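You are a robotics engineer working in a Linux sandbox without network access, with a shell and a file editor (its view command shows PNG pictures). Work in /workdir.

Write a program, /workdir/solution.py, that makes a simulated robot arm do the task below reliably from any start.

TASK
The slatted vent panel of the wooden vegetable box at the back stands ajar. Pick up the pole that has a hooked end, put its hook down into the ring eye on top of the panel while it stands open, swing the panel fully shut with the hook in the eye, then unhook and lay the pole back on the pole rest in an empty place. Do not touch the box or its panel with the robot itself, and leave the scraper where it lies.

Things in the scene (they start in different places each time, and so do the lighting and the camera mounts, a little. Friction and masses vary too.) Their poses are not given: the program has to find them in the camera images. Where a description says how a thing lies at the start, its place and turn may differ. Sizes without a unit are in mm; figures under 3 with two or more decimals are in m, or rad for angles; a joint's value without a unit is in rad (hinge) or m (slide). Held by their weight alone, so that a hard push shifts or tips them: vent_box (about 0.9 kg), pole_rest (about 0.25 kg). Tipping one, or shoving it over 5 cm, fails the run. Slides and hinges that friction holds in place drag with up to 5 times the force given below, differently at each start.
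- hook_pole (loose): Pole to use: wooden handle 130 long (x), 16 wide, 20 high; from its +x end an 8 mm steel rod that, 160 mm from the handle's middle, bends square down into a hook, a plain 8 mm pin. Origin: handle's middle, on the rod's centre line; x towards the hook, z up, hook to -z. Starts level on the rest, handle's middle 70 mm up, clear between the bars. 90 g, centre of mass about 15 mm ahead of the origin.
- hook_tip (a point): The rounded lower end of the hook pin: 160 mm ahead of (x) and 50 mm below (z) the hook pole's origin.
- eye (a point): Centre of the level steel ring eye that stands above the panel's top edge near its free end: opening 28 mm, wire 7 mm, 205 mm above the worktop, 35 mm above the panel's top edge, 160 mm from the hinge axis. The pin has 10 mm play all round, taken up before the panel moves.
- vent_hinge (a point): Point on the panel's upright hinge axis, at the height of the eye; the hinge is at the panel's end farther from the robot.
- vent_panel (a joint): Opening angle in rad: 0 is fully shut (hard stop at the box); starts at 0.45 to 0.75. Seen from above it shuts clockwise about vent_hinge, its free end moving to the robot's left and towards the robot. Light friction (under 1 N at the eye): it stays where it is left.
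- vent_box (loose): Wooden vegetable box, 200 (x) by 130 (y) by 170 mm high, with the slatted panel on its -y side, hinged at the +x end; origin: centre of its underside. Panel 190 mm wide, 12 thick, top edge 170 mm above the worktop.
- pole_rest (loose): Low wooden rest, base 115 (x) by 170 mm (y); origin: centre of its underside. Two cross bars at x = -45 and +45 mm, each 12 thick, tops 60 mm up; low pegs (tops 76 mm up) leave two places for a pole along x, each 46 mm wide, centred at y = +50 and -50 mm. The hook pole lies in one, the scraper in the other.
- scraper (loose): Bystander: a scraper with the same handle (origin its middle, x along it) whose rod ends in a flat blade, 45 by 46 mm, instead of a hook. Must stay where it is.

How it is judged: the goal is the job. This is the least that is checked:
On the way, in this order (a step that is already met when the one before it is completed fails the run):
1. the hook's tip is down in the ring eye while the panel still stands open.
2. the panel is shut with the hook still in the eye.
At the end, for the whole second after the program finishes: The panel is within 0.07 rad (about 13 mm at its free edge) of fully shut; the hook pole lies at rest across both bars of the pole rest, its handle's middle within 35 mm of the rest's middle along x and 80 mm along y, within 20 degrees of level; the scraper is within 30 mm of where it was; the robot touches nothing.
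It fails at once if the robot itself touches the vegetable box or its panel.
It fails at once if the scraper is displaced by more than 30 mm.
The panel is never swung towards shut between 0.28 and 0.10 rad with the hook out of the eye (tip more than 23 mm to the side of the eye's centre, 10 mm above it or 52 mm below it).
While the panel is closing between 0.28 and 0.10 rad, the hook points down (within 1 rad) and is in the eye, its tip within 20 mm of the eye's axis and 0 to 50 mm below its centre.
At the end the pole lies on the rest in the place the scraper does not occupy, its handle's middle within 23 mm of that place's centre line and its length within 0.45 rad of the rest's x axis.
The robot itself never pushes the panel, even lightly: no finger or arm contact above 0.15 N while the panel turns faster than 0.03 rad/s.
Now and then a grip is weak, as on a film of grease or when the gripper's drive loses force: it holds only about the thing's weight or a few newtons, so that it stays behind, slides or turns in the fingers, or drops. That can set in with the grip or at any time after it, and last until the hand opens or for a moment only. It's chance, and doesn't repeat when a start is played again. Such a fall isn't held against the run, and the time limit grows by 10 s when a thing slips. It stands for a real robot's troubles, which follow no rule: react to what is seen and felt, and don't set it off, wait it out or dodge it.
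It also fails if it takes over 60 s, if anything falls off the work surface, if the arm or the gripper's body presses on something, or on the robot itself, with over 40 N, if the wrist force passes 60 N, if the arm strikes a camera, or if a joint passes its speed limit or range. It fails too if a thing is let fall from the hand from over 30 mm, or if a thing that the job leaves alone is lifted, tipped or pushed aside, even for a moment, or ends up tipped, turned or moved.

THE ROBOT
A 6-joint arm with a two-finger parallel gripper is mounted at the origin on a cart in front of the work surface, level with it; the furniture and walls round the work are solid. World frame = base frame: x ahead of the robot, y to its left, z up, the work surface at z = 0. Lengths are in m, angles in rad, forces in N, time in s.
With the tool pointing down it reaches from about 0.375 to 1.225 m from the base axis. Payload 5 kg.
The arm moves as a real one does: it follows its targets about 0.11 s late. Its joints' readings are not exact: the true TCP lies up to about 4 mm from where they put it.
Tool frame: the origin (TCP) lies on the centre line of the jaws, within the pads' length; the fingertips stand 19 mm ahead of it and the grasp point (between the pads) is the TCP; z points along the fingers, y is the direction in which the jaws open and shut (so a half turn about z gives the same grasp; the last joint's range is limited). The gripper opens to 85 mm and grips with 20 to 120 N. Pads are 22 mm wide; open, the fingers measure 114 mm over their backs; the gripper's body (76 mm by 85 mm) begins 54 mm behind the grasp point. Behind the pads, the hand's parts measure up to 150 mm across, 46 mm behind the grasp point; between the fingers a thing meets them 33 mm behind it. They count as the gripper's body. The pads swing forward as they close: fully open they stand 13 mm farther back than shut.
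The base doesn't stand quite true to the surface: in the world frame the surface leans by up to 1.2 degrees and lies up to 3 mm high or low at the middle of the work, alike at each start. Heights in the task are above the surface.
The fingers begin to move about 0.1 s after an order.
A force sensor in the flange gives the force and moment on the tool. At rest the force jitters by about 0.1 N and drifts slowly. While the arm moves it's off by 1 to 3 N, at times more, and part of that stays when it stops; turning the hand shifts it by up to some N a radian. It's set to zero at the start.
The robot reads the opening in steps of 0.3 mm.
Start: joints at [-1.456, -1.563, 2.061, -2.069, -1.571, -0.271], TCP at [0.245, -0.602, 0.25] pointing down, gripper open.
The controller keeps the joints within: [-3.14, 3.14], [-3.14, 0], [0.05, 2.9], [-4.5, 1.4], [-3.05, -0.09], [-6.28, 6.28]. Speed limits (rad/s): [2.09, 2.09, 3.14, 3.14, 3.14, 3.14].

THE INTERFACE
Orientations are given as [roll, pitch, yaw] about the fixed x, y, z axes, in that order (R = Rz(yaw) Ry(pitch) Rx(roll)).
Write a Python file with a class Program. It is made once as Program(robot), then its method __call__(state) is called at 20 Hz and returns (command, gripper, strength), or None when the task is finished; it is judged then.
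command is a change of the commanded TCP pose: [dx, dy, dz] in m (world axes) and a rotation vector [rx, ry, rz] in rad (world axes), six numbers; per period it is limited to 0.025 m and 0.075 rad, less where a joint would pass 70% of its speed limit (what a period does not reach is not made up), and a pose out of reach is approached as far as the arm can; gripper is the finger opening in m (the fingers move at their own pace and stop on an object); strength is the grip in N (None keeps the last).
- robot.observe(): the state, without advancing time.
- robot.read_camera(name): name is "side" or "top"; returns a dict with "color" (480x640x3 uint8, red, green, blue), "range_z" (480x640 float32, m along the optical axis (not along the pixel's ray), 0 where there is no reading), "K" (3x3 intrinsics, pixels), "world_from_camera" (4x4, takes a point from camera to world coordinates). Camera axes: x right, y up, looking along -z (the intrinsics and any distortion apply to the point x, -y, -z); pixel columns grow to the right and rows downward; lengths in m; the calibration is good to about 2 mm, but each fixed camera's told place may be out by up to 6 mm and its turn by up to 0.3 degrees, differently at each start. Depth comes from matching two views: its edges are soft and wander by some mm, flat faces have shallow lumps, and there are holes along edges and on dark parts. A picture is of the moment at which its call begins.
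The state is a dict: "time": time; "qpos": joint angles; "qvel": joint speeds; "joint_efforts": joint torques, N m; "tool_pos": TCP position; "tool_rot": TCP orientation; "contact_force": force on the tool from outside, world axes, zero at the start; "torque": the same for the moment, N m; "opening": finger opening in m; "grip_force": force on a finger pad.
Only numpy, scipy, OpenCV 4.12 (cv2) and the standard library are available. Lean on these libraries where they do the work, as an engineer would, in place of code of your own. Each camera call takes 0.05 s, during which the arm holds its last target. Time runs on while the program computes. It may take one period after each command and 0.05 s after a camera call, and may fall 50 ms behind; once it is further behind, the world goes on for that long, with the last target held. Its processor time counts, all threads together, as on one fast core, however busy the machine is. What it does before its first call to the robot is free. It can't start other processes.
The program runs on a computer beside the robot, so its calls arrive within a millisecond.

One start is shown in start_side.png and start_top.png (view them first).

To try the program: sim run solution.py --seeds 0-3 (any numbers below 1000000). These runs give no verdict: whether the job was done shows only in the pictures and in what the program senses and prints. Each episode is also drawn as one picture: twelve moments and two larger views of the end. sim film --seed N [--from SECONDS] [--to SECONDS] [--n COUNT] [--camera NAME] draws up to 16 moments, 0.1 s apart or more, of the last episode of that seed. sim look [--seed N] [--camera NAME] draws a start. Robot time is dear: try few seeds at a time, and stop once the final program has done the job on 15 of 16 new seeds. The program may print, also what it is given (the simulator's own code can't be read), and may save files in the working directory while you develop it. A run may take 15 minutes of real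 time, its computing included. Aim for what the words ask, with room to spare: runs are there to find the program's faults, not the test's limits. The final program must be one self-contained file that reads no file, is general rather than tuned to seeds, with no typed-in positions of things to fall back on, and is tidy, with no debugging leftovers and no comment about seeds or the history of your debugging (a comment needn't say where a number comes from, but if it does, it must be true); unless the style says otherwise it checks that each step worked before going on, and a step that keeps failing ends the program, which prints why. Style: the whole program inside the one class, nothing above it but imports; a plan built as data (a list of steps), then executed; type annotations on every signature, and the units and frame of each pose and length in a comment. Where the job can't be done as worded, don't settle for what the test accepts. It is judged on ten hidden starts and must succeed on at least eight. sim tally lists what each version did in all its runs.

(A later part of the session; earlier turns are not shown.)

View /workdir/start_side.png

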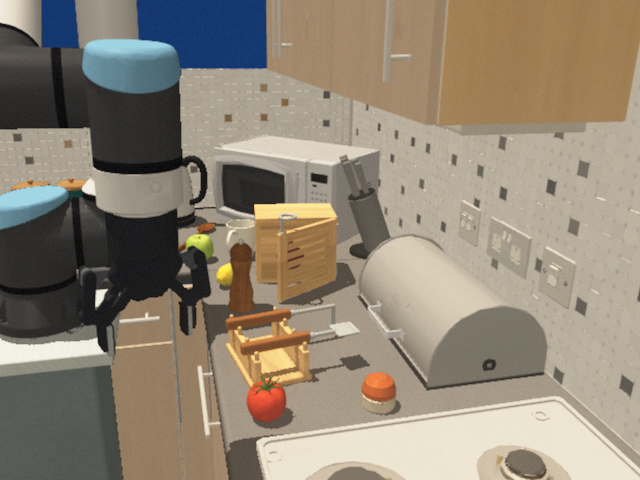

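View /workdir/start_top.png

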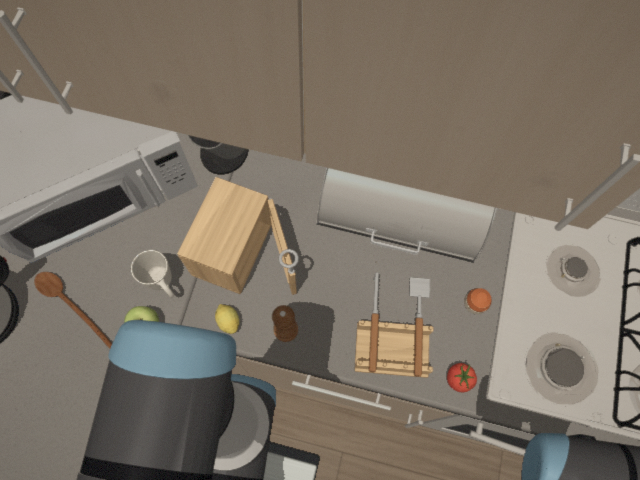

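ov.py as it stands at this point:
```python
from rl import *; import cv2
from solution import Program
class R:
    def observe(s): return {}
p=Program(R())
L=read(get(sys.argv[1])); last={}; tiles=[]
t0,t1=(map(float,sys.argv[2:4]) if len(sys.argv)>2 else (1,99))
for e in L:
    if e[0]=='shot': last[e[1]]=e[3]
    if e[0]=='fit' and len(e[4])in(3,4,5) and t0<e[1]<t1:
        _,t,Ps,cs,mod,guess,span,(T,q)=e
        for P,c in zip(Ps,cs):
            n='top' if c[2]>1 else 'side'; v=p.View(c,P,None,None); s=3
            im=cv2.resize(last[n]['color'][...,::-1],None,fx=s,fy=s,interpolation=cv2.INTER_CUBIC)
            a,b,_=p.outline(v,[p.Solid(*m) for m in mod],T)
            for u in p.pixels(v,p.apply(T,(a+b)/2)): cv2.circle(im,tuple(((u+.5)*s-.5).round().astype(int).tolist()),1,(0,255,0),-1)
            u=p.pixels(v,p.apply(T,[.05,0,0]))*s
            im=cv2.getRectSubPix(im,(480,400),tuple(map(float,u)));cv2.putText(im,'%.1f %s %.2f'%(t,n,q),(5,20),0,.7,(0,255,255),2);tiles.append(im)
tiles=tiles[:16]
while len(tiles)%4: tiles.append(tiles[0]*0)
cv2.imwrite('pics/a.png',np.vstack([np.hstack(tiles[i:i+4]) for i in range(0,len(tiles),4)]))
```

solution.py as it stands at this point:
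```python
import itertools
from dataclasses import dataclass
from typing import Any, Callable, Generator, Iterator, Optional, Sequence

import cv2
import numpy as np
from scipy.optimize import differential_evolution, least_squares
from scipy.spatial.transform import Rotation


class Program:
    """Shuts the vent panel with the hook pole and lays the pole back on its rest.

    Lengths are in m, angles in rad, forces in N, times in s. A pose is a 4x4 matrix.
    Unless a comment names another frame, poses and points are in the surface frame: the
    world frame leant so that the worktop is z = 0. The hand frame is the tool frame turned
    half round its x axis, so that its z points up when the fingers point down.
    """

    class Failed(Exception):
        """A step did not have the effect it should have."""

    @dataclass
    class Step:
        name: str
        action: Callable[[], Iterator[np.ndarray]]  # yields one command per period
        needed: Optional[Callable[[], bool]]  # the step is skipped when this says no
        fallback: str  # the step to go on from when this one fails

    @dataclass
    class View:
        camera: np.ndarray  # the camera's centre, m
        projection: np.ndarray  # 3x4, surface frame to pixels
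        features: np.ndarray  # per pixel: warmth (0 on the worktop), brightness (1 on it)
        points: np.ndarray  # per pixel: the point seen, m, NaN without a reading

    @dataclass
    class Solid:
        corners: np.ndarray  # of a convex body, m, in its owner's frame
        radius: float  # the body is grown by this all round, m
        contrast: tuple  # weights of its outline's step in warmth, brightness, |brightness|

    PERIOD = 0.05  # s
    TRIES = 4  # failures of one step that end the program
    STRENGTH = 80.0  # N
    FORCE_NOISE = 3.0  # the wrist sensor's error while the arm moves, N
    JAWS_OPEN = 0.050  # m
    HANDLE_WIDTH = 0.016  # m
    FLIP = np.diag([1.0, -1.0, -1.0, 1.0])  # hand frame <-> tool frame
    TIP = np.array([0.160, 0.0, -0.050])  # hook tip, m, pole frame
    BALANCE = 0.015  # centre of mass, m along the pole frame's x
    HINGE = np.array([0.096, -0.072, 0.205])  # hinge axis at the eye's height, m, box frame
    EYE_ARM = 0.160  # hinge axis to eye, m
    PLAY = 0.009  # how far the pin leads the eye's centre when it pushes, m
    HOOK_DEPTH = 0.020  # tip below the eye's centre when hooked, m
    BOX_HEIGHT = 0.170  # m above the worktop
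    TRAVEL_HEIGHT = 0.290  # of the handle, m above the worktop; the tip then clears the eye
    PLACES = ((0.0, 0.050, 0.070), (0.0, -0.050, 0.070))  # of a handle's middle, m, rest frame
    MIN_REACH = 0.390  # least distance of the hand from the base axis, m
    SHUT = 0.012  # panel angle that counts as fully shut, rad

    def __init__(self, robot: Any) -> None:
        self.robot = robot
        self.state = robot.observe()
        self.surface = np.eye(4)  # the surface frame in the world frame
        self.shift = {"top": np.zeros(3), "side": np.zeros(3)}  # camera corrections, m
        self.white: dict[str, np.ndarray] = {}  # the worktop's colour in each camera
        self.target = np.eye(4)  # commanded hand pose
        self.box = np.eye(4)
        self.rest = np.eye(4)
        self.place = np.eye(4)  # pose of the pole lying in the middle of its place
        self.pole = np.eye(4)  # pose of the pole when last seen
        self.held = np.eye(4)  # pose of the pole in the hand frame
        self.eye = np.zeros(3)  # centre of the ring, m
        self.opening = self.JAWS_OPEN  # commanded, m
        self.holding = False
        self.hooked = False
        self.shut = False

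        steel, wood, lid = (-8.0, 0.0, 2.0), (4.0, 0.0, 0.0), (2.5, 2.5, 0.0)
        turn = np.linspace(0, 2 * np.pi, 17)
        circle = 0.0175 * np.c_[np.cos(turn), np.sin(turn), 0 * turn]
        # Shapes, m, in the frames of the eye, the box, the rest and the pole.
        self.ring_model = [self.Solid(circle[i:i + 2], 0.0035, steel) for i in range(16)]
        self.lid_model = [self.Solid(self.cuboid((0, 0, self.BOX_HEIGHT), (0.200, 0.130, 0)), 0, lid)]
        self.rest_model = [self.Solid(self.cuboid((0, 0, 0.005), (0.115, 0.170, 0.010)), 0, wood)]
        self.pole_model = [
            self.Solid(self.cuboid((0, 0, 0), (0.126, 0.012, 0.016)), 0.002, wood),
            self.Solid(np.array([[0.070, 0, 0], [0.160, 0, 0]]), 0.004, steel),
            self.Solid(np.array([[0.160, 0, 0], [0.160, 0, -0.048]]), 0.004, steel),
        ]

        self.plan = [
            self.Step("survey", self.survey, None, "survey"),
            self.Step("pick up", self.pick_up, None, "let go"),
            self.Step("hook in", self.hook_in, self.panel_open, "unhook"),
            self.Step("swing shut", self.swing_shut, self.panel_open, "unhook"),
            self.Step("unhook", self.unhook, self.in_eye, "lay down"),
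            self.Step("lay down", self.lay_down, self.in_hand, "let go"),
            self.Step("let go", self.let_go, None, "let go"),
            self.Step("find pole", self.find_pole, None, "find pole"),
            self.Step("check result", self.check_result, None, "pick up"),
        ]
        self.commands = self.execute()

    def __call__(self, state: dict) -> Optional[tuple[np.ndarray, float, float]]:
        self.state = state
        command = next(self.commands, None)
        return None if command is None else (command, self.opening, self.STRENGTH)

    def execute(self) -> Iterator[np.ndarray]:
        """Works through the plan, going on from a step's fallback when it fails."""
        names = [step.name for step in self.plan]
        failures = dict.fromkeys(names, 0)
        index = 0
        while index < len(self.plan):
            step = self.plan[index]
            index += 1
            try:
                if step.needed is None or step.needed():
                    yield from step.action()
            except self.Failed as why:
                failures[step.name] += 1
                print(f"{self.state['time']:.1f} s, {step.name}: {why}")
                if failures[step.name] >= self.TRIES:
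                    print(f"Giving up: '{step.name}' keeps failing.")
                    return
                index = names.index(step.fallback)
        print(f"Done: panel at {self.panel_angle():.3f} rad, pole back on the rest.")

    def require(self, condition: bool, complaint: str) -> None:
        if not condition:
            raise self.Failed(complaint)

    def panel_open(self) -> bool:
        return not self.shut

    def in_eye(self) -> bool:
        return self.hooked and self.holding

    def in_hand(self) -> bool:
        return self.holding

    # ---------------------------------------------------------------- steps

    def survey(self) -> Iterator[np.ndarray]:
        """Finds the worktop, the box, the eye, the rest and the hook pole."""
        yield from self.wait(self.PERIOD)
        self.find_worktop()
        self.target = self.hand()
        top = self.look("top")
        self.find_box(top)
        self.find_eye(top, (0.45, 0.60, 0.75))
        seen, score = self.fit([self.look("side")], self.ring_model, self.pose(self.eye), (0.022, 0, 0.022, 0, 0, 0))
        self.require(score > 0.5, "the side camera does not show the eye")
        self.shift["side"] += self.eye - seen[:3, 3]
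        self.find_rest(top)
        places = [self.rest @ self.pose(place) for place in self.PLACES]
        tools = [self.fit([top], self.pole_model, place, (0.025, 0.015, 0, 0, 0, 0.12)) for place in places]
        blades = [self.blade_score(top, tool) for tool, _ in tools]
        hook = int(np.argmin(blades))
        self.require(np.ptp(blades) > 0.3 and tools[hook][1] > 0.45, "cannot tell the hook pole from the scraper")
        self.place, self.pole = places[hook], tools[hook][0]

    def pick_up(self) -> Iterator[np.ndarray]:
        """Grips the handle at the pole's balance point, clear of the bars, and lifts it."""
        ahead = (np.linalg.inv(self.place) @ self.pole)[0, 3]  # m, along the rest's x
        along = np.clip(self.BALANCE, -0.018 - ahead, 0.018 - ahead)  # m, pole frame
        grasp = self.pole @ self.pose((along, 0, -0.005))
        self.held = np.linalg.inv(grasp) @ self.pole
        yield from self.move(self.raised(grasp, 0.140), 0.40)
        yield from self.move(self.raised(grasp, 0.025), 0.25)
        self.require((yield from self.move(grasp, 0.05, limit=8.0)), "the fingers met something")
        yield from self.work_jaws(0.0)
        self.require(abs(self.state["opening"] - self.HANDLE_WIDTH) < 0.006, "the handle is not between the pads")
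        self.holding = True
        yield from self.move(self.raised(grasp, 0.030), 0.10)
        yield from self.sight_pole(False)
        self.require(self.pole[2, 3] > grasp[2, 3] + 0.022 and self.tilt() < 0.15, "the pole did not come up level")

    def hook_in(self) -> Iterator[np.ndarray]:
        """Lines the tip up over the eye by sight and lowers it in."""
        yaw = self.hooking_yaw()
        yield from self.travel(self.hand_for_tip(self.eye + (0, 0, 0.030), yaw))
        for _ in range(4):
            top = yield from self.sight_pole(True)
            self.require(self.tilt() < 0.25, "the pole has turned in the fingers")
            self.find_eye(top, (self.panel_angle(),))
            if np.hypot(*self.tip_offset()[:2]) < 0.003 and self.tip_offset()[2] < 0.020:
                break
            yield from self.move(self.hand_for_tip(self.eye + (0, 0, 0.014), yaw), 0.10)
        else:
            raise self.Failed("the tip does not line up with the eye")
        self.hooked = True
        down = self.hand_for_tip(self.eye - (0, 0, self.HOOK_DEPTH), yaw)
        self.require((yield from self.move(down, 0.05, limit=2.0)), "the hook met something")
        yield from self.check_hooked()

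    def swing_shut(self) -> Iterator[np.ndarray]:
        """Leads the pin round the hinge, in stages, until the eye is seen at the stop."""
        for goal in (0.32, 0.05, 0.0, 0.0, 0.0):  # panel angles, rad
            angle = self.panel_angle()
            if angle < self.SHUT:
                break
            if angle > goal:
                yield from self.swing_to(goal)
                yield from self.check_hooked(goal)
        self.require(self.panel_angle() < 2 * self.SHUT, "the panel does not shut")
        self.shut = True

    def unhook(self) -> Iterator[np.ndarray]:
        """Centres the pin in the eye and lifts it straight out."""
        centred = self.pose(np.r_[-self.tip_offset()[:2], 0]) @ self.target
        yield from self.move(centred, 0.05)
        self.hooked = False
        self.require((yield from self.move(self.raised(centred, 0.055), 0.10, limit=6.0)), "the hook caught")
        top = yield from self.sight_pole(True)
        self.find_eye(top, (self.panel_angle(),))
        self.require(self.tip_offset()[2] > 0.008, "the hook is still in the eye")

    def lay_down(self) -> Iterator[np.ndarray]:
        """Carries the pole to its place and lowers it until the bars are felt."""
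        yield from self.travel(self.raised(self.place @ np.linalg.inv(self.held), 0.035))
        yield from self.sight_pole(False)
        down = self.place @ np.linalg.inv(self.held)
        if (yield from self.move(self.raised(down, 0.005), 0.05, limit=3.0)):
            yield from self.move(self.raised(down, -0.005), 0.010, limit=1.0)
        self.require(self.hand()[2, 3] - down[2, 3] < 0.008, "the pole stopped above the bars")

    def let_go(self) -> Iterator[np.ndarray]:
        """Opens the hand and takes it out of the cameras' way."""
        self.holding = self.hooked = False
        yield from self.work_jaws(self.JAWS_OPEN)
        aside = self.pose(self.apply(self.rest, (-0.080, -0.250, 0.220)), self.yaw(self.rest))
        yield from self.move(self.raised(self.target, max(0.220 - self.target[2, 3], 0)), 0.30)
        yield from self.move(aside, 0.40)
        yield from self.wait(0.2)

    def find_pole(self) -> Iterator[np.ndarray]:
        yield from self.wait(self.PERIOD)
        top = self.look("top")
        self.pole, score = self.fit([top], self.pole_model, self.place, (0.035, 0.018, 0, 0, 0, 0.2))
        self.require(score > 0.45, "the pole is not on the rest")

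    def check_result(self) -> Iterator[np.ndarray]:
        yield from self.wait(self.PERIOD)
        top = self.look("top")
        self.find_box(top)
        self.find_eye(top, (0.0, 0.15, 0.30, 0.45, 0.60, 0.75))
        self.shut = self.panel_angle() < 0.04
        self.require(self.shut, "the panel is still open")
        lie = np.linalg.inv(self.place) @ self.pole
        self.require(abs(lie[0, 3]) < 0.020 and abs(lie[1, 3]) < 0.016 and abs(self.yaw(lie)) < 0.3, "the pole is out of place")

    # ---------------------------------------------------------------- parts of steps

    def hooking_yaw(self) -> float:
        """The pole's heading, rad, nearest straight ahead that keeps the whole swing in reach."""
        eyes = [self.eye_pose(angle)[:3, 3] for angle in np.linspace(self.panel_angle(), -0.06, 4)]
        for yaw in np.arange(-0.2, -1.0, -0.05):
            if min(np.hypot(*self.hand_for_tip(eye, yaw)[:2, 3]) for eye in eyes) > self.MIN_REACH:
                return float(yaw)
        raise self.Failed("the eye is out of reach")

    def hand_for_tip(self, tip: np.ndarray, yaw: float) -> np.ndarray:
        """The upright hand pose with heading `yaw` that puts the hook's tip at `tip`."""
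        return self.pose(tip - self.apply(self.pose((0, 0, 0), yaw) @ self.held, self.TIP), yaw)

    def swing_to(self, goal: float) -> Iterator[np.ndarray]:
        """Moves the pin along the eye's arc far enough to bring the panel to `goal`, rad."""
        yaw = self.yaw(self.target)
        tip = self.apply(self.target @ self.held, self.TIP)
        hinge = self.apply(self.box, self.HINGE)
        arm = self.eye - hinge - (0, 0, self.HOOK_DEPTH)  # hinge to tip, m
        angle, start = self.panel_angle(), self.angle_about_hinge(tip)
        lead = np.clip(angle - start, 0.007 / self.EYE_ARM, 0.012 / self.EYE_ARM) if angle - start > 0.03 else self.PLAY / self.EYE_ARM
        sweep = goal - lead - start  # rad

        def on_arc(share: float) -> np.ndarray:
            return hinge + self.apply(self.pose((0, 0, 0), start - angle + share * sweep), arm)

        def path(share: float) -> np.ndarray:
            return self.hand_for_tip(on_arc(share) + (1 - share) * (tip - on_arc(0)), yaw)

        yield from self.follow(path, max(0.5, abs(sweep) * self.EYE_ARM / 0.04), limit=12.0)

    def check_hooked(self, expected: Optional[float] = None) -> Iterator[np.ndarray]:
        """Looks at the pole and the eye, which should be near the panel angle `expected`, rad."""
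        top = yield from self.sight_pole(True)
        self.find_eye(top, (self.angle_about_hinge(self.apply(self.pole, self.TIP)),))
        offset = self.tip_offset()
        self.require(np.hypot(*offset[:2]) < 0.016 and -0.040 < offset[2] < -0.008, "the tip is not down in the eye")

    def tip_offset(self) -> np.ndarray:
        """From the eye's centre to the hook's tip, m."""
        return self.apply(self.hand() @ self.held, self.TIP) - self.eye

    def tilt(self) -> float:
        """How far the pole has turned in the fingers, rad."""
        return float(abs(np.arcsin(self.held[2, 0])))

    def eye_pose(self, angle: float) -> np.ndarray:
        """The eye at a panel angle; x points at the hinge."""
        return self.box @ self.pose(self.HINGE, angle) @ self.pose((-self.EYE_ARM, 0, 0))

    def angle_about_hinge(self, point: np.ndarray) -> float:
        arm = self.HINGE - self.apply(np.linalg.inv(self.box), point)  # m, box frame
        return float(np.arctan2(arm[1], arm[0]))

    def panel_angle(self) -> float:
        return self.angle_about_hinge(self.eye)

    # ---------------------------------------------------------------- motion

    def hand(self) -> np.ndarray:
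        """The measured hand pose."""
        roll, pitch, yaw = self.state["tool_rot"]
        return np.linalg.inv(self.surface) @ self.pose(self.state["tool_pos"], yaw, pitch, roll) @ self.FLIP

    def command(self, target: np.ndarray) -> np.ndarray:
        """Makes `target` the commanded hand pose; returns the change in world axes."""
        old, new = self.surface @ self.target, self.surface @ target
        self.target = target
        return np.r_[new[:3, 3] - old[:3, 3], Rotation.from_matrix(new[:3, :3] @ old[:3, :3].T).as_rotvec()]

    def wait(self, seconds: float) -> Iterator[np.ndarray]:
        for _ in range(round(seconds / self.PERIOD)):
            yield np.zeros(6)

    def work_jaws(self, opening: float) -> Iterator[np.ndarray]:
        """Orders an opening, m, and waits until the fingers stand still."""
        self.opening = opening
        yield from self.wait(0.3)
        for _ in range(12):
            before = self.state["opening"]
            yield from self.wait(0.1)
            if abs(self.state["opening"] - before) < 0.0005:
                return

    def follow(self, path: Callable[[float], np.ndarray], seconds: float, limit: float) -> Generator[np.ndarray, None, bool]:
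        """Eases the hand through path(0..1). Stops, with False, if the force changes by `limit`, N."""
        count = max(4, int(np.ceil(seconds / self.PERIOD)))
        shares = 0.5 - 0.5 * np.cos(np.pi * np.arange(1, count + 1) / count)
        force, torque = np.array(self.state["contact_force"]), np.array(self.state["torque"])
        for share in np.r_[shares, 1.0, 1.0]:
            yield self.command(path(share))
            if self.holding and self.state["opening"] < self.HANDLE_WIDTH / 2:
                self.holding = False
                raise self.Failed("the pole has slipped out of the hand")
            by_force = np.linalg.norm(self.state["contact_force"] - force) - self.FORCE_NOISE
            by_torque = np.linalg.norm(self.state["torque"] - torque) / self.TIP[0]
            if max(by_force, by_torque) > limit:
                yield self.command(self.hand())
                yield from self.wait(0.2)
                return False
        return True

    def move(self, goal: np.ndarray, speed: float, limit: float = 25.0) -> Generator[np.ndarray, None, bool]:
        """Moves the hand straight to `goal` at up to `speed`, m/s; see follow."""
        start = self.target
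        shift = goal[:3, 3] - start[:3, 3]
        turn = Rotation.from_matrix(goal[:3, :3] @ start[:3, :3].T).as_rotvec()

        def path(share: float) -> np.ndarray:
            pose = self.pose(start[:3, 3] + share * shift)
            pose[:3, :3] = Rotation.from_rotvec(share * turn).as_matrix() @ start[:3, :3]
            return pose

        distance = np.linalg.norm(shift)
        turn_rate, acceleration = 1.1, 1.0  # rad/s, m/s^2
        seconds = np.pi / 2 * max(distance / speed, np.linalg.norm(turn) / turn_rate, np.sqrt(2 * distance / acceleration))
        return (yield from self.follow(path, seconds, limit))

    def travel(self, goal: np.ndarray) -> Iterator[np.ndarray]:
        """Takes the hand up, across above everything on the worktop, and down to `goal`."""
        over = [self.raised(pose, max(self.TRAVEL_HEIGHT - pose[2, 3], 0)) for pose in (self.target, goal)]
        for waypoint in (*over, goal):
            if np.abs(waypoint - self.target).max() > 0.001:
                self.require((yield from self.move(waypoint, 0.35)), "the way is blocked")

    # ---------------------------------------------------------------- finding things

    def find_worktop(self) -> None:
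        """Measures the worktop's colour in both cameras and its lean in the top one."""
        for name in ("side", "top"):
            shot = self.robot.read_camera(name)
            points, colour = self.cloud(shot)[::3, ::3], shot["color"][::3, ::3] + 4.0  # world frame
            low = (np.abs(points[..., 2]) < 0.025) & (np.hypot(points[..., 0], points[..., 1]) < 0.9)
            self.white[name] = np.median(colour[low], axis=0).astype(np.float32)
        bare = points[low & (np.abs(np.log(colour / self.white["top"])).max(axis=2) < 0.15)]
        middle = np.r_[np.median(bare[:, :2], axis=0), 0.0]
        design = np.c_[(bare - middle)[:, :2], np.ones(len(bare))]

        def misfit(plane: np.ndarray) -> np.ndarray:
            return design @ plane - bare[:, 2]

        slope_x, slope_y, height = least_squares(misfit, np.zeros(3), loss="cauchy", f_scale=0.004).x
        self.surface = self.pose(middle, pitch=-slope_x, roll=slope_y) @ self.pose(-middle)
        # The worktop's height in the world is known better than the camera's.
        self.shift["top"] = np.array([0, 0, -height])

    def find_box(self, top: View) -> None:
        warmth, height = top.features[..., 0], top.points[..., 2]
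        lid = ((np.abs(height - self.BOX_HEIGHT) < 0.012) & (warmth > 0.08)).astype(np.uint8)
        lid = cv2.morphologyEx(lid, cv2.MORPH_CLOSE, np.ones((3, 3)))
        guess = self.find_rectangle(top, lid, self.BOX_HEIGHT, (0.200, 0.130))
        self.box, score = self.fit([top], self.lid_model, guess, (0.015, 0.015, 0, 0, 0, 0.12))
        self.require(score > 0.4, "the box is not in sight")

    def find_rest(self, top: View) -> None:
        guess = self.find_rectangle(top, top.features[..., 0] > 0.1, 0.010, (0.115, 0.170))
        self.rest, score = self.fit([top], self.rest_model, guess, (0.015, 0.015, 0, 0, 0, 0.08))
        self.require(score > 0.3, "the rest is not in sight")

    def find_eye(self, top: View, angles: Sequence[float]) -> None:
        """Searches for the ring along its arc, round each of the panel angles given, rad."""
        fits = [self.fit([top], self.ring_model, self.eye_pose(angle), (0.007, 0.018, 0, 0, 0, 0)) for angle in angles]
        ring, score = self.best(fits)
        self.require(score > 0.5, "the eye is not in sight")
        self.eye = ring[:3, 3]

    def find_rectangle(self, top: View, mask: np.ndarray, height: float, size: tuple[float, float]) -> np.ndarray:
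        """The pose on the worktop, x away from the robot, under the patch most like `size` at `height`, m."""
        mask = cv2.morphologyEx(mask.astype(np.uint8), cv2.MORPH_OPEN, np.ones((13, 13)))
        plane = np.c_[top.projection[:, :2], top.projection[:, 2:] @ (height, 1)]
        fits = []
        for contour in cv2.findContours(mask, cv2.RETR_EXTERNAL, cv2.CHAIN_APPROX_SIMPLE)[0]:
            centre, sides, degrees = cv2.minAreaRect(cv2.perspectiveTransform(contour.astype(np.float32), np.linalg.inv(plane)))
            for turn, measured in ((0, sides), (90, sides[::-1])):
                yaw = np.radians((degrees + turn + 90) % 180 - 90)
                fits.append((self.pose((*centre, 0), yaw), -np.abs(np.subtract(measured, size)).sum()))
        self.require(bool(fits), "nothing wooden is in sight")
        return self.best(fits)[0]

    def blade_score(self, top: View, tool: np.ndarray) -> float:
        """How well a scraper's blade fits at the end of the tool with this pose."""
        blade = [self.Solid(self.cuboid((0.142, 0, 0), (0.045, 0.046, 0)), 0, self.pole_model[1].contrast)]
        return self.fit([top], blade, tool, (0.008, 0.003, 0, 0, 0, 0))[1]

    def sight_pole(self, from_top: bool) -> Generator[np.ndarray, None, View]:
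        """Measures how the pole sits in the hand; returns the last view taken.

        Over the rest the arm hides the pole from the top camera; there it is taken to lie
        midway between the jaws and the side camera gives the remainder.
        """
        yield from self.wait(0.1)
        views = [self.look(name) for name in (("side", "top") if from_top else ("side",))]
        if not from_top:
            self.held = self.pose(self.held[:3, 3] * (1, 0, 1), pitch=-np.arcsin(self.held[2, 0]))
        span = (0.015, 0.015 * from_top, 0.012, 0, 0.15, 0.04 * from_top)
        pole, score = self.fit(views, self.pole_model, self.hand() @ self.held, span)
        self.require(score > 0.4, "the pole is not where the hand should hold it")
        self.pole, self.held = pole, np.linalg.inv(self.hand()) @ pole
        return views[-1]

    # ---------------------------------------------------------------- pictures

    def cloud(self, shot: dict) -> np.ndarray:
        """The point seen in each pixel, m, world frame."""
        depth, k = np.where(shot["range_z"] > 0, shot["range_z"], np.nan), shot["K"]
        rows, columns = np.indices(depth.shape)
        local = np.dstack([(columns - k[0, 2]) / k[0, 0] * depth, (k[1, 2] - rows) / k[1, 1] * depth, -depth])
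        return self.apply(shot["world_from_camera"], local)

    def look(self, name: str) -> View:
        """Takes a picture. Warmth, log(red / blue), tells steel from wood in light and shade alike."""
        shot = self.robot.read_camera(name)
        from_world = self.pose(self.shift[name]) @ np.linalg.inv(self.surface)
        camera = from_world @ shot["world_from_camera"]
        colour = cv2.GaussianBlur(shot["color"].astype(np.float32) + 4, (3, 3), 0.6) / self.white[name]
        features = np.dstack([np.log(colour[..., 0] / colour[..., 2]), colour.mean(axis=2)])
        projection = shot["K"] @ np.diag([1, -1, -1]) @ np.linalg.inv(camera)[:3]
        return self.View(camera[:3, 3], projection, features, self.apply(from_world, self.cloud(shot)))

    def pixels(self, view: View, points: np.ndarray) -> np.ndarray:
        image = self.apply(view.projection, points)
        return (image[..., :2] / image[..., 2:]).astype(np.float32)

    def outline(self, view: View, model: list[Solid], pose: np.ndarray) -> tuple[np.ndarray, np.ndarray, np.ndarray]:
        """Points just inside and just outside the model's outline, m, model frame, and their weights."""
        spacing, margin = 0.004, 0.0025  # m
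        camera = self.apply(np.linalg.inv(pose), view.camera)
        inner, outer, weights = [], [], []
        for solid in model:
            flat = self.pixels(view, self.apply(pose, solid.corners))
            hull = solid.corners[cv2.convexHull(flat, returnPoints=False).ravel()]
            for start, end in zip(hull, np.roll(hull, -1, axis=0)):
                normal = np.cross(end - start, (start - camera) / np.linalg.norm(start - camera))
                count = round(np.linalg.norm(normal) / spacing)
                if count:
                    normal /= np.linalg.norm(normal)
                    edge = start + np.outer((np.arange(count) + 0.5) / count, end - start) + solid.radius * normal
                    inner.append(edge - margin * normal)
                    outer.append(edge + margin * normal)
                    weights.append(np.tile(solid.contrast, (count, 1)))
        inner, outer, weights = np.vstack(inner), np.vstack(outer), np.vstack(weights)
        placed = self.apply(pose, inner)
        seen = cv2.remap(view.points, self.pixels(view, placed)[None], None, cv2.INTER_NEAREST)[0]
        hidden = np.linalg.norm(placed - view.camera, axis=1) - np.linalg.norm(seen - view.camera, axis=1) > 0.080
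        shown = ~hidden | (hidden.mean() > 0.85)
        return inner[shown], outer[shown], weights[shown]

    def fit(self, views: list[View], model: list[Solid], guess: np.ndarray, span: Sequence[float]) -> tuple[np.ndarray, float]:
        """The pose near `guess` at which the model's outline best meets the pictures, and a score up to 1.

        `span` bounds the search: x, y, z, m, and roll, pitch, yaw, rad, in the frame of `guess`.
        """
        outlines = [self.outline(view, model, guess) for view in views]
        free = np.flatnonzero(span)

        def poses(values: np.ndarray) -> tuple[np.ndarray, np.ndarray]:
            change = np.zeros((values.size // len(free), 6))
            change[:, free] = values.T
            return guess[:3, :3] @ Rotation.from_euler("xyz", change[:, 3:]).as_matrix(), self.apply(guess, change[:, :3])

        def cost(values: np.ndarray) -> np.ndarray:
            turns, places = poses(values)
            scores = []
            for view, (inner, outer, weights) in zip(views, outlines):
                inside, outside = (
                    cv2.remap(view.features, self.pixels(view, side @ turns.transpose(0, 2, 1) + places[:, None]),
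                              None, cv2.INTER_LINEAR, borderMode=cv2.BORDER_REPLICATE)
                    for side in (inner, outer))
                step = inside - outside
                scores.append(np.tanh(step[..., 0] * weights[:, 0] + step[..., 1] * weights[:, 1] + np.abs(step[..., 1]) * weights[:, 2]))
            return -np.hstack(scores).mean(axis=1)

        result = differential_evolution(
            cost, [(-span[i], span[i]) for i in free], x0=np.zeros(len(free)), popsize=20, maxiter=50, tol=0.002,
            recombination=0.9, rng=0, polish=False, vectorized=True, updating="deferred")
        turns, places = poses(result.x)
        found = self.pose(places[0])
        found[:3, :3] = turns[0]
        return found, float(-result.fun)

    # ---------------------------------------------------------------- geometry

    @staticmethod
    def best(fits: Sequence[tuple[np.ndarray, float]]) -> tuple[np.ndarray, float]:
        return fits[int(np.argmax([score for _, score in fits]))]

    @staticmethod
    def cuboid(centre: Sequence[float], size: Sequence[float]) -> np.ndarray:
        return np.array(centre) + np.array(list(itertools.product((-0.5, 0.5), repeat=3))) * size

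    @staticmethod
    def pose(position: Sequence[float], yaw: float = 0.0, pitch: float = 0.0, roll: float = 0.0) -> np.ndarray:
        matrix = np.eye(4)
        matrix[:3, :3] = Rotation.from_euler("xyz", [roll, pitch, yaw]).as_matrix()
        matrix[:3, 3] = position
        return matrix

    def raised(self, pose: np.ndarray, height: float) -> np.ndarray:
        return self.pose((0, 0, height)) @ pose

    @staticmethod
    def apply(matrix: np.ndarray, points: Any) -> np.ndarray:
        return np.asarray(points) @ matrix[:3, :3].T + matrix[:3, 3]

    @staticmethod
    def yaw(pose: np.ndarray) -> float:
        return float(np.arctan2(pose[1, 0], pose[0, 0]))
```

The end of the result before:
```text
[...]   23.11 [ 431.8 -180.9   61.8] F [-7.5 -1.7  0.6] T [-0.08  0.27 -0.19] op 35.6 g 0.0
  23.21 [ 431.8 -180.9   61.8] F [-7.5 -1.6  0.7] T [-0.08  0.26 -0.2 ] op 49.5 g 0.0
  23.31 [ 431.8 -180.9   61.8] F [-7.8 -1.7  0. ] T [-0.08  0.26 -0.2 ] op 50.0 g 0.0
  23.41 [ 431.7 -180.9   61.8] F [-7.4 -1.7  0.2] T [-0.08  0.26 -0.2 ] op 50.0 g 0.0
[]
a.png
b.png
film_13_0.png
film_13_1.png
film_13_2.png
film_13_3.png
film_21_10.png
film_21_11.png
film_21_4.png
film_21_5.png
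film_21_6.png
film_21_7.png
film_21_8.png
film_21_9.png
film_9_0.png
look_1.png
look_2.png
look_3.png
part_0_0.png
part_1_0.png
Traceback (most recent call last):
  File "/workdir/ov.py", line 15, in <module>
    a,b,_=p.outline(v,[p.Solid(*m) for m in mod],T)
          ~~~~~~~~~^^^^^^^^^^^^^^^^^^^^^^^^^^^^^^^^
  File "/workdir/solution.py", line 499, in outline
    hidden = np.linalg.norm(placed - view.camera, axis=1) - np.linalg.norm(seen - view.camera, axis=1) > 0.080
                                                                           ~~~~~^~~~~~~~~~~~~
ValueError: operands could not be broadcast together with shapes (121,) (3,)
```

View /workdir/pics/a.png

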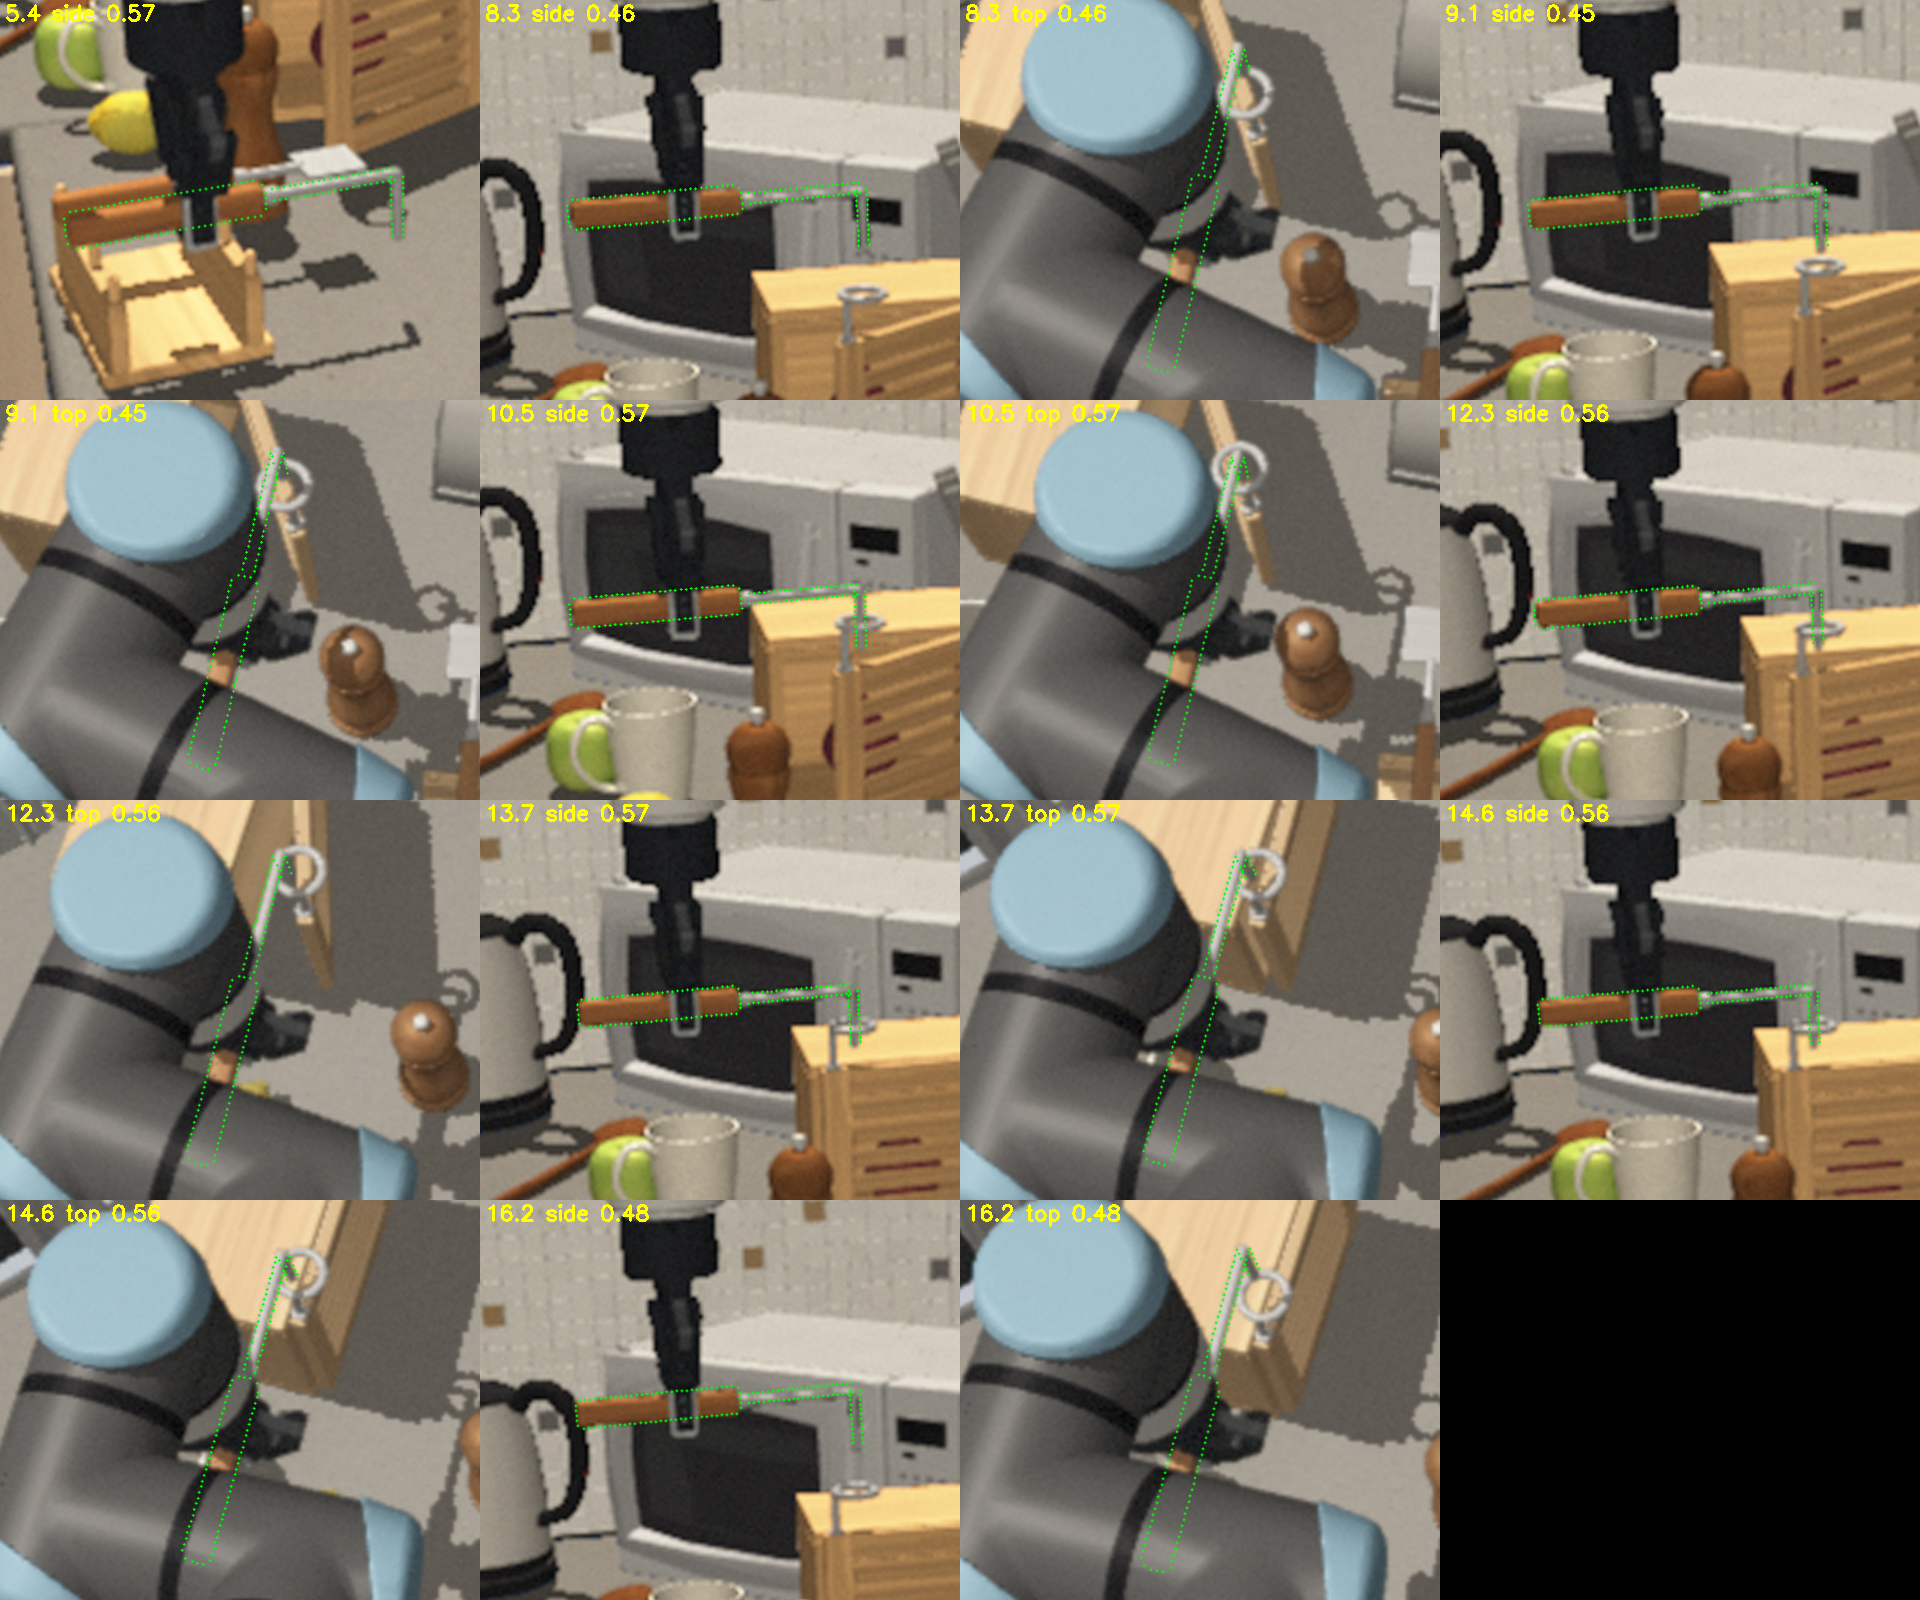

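```bash
cd /workdir; sed -i 's/v=p.View(c,P,None,None)/v=p.View(c,P,None,np.full((480,640,3),np.nan))/' ov.py
python3 - <<'E'
s=open('solution.py').read()
def rep(a,b):
    global s
    assert s.count(a)==1,(s.count(a),a); s=s.replace(a,b)
def meth(name,new):
    global s
    i=s.index("    def %s("%name); import re
    m=re.search(r"\n\n    (def |# ---|@)",s[i:]); s=s[:i]+new.strip('\n')+s[i+m.start():]
rep("    STRENGTH = 80.0  # N\n","    FIRM, GENTLE = 80.0, 20.0  # grips, N\n")
rep("        self.holding = False\n        self.hooked = False\n","        self.strength = self.FIRM\n        self.holding = False\n        self.grip_sound = False  # the pads have kept their force since the grasp\n        self.hooked = False\n")
rep("self.opening, self.STRENGTH)","self.opening, self.strength)")
rep('self.pick_up, None, "let go")','self.pick_up, None, "lay down")')
rep('self.in_eye, "lay down")','self.in_eye, "unhook")')
rep('self.in_hand, "let go")','self.in_hand, "lay down")')
meth("pick_up",'''
    def pick_up(self) -> Iterator[np.ndarray]:
        """Grips the handle at the pole's balance point, clear of the bars, and lifts it."""
        ahead = (np.linalg.inv(self.place) @ self.pole)[0, 3]  # m, along the rest's x
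        along = np.clip(self.BALANCE, -self.BAR_GAP - ahead, self.BAR_GAP - ahead)  # m, pole frame
        grasp = self.pole @ self.pose((along, 0, -0.005))
        self.held = expected = np.linalg.inv(grasp) @ self.pole
        yield from self.move(self.raised(grasp, 0.140), 0.40)
        yield from self.move(self.raised(grasp, 0.030), 0.25)
        self.require((yield from self.move(grasp, 0.05, limit=6.0)), "the fingers met something")
        yield from self.work_jaws(0.0)
        self.require(abs(self.state["opening"] - self.HANDLE_WIDTH) < 0.006, "the handle is not between the pads")
        self.holding = self.grip_sound = True
        yield from self.move(self.raised(grasp, 0.040), 0.10)
        yield from self.sight_pole(False)
        slid = np.linalg.norm((self.held - expected)[:3, 3])
        self.require(slid < 0.010 and self.tilt() < self.MAX_TILT, "the pole slides in the fingers")
''')
rep("    MIN_REACH =","    BAR_GAP = 0.018  # how far from the rest's middle the fingers stay clear of the bars, m\n    MAX_TILT = 0.12  # of the pole in the fingers, before it is gripped anew, rad\n    MIN_REACH =")
rep("self.tilt() < 0.25,","self.tilt() < self.MAX_TILT,")
meth("swing_shut",'''
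    def swing_shut(self) -> Iterator[np.ndarray]:
        """Leads the pin round the hinge, in stages, until the eye is seen at the stop."""
        for goal in (0.32, 0.05, 0.0, 0.0, 0.0):  # panel angles, rad
            if self.panel_angle() > goal + self.SHUT:
                yield from self.swing_to(goal)
                yield from self.check_hooked()
        self.require(self.panel_angle() < 2 * self.SHUT, "the panel does not shut")
        self.shut = True
''')
meth("unhook",'''
    def unhook(self) -> Iterator[np.ndarray]:
        """Centres the pin in the eye and lifts it straight out."""
        if not self.shut or not self.grip_sound:
            yield from self.sight_hook_and_eye()
        centring = -self.tip_offset() * (1, 1, 0)
        if np.linalg.norm(centring) < 0.020:
            yield from self.move(self.pose(centring) @ self.target, 0.05, limit=12.0)
        clear = self.raised(self.target, max(0.035 - self.tip_offset()[2], 0))
        free = yield from self.move(clear, 0.10, limit=6.0)
        yield from self.sight_hook_and_eye()
        self.require(free and self.tip_offset()[2] > 0.015, "the hook has not come out of the eye")
        self.hooked = False
''')
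meth("lay_down",'''
    def lay_down(self) -> Iterator[np.ndarray]:
        """Carries the pole to its place and lowers it until the bars are felt."""
        if np.hypot(*(self.hand_for_place() - self.target)[:2, 3]) > 0.030:
            yield from self.travel(self.raised(self.hand_for_place(), 0.070))
        yield from self.sight_pole(False)
        down = self.hand_for_place()
        if self.tilt() > self.MAX_TILT:  # a gentle grip lets the bars turn the pole level
            self.strength, self.grip_sound = self.GENTLE, False
            yield from self.move(self.raised(down, 0.008), 0.04, limit=12.0)
            yield from self.sight_pole(False)
            down = self.hand_for_place()
        if (yield from self.move(self.raised(down, 0.007), 0.10, limit=4.0)):
            yield from self.move(self.raised(down, -0.005), 0.012, limit=1.0)
        if self.hand()[2, 3] > down[2, 3] + 0.008:
            yield from self.sight_pole(False)
            if self.pole[2, 3] > self.place[2, 3] + 0.008:
                yield from self.move(self.raised(self.target, 0.020), 0.10)
                raise self.Failed("the pole stopped above the bars")
''')
meth("let_go",'''
    def let_go(self) -> Iterator[np.ndarray]:
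        """Opens the hand and takes it out of the cameras' way."""
        self.holding = self.grip_sound = self.hooked = False
        yield from self.work_jaws(self.JAWS_OPEN)
        self.strength = self.FIRM
        yield from self.travel(self.pose(self.apply(self.rest, (0, -0.280, self.TRAVEL_HEIGHT)), self.yaw(self.rest)))
        yield from self.wait(0.2)
        self.target = self.hand()
''')
meth("check_hooked",'''
    def hand_for_place(self) -> np.ndarray:
        """The upright hand pose at which the pole, once level, lies in its place."""
        pivot = np.linalg.inv(self.held)[:3, 3]  # the grasp point, m, pole frame
        return self.place @ self.pose((np.clip(pivot[0], -self.BAR_GAP, self.BAR_GAP), 0, pivot[2]))

    def sight_hook_and_eye(self) -> Iterator[np.ndarray]:
        """Measures the pole in the hand, and the eye near its tip."""
        top = yield from self.sight_pole(True)
        self.find_eye(top, (self.panel_angle(), self.angle_about_hinge(self.apply(self.pole, self.TIP))))

    def check_hooked(self) -> Iterator[np.ndarray]:
        yield from self.sight_hook_and_eye()
        offset = self.tip_offset()
        self.require(np.hypot(*offset[:2]) < 0.016 and -0.040 < offset[2] < -0.008, "the tip is not down in the eye")
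        self.require(self.tilt() < self.MAX_TILT, "the pole has turned in the fingers")
''')
rep("""            top = yield from self.sight_pole(True)
            self.require(self.tilt() < self.MAX_TILT, "the pole has turned in the fingers")
            self.find_eye(top, (self.panel_angle(),))
""","""            yield from self.sight_hook_and_eye()
            self.require(self.tilt() < self.MAX_TILT, "the pole has turned in the fingers")
""")
rep("""            if self.holding and self.state["opening"] < self.HANDLE_WIDTH / 2:
                self.holding = False
                raise self.Failed("the pole has slipped out of the hand")
""","""            self.check_grip()
""")
rep("    def follow(",'''    def check_grip(self) -> None:
        if self.holding and self.state["opening"] < self.HANDLE_WIDTH * 0.7:
            self.holding = self.grip_sound = False
            raise self.Failed("the pole has slipped out of the hand")
        if self.grip_sound and self.state["grip_force"] < self.strength / 3:
            self.grip_sound = False
            raise self.Failed("the grip has gone weak")

    def follow(''')
rep("""        over = [self.raised(pose, max(self.TRAVEL_HEIGHT - pose[2, 3], 0)) for pose in (self.target, goal)]
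""","""        height = self.TRAVEL_HEIGHT + self.holding * self.TIP[0] * abs(np.sin(self.tilt()))
        over = [self.raised(pose, max(height - pose[2, 3], 0)) for pose in (self.target, goal)]
""")
rep("np.abs(waypoint - self.target).max() > 0.001","np.abs(waypoint - self.target).max() > 0.005 or waypoint is goal")
meth("sight_pole",'''
    def sight_pole(self, from_top: bool) -> Generator[np.ndarray, None, View]:
        """Measures how the pole sits in the hand; returns the last view taken.

        Over the rest the arm hides the pole from the top camera; there it is taken to lie
        midway between the jaws and the side camera gives the remainder.
        """
        yield from self.wait(0.1)
        self.check_grip()
        views = [self.look(name) for name in (("side", "top") if from_top else ("side",))]
        if not from_top:
            self.held = self.pose(self.held[:3, 3] * (1, 0, 1), pitch=-np.arcsin(self.held[2, 0]))
        guess = self.hand() @ self.held
        span = (0.015, 0.015 * from_top, 0.012, 0, 0.15, 0.04 * from_top)
        pole, score = self.fit(views, self.pole_model, guess, span)
        if score < 0.55:  # it may have slid or turned a long way
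            guess, _ = self.fit(views[:1], self.pole_model, guess, (0.045, 0, 0.030, 0, 0.9, 0))
            pole, score = self.best([(pole, score), self.fit(views, self.pole_model, guess, span)])
        self.require(score > 0.4, "the pole is not to be seen in the hand")
        self.pole, self.held = pole, np.linalg.inv(self.hand()) @ pole
        return views[-1]
''')
open('solution.py','w').write(s)
E
cat > dropwrap.txt <<'E'


_Logged = Program
class Program(_Logged):
    """dev only: opens the jaws at DROP_AT s, then ends after the pole has been looked for"""
    def __call__(self, state):
        r=super().__call__(state)
        if not hasattr(self,'_at'): self._at=DROP_AT[int(abs(self.robot.r.read_camera('top')['world_from_camera'][0,3])*1e6)%len(DROP_AT)]; print('drop at',self._at)
        if r is not None and self._at<state['time']<self._at+0.2: r=(r[0],0.022,r[2])
        return r
    def find_pole(self):
        if not LOOK_ONLY: return (yield from super().find_pole())
        yield from self.wait(0.1)
        self.look('top'); self.look('side'); self.plan[:]=[]
E
(cat solution.py logwrap.txt dropwrap.txt; echo "DROP_AT=[9.0,11.0,13.5];LOOK_ONLY=True") > dev.py; sim run dev.py --seeds 1-4
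```

```text
seed 1: ran (15.62 s, 0.57 s of it while the program computed)
  peaks (forces smoothed over 0.04 s; joint_speed as a share of its limit): {'wrist_N': 6.87, 'joint_speed': 0.37}
  printed:
    /workdir/logs/1799219573_3be4.pkl
    drop at 9.0
    9.3 s, hook in: the grip has gone weak
    9.4 s, unhook: the pole is not to be seen in the hand
    9.9 s, unhook: the pole has slipped out of the hand
    Done: panel at 0.505 rad, pole back on the rest.
    lie [-0.0407  0.2421  0.1971]
seed 2: ran (12.03 s, 0.13 s of it while the program computed)
  peaks (forces smoothed over 0.04 s; joint_speed as a share of its limit): {'wrist_N': 5.96, 'joint_speed': 0.27}
  printed:
    /workdir/logs/1799219572_ac05.pkl
    drop at 11.0
    5.0 s, pick up: the grip has gone weak
    Done: panel at 0.584 rad, pole back on the rest.
    lie [-0.0039  0.0006 -0.0012]
seed 3: ran (27.67 s, 0.57 s of it while the program computed)
  peaks (forces smoothed over 0.04 s; joint_speed as a share of its limit): {'wrist_N': 13.64, 'joint_speed': 0.37}
  printed:
    /workdir/logs/1799219572_f6e3.pkl
    drop at 9.0
    Done: panel at 0.005 rad, pole back on the rest.
    lie [-0.0039  0.0002  0.0713]
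seed 4: ran (17.87 s, 0.53 s of it while the program computed)
  peaks (forces smoothed over 0.04 s; joint_speed as a share of its limit): {'wrist_N': 5.08, 'joint_speed': 0.38}
  printed:
    /workdir/logs/1799219572_0462.pkl
    drop at 11.0
    11.2 s, hook in: the grip has gone weak
    11.3 s, unhook: the pole is not to be seen in the hand
    11.7 s, unhook: the pole has slipped out of the hand
    Done: panel at 0.709 rad, pole back on the rest.
    lie [-0.0431  0.3889  0.1965]
seed 1 drawn, picture: /workdir/pics/film_25_1.png
seed 2 drawn, picture: /workdir/pics/film_25_2.png
seed 3 drawn, picture: /workdir/pics/film_25_3.png
seed 4 drawn, picture: /workdir/pics/film_25_4.png
4 run
```

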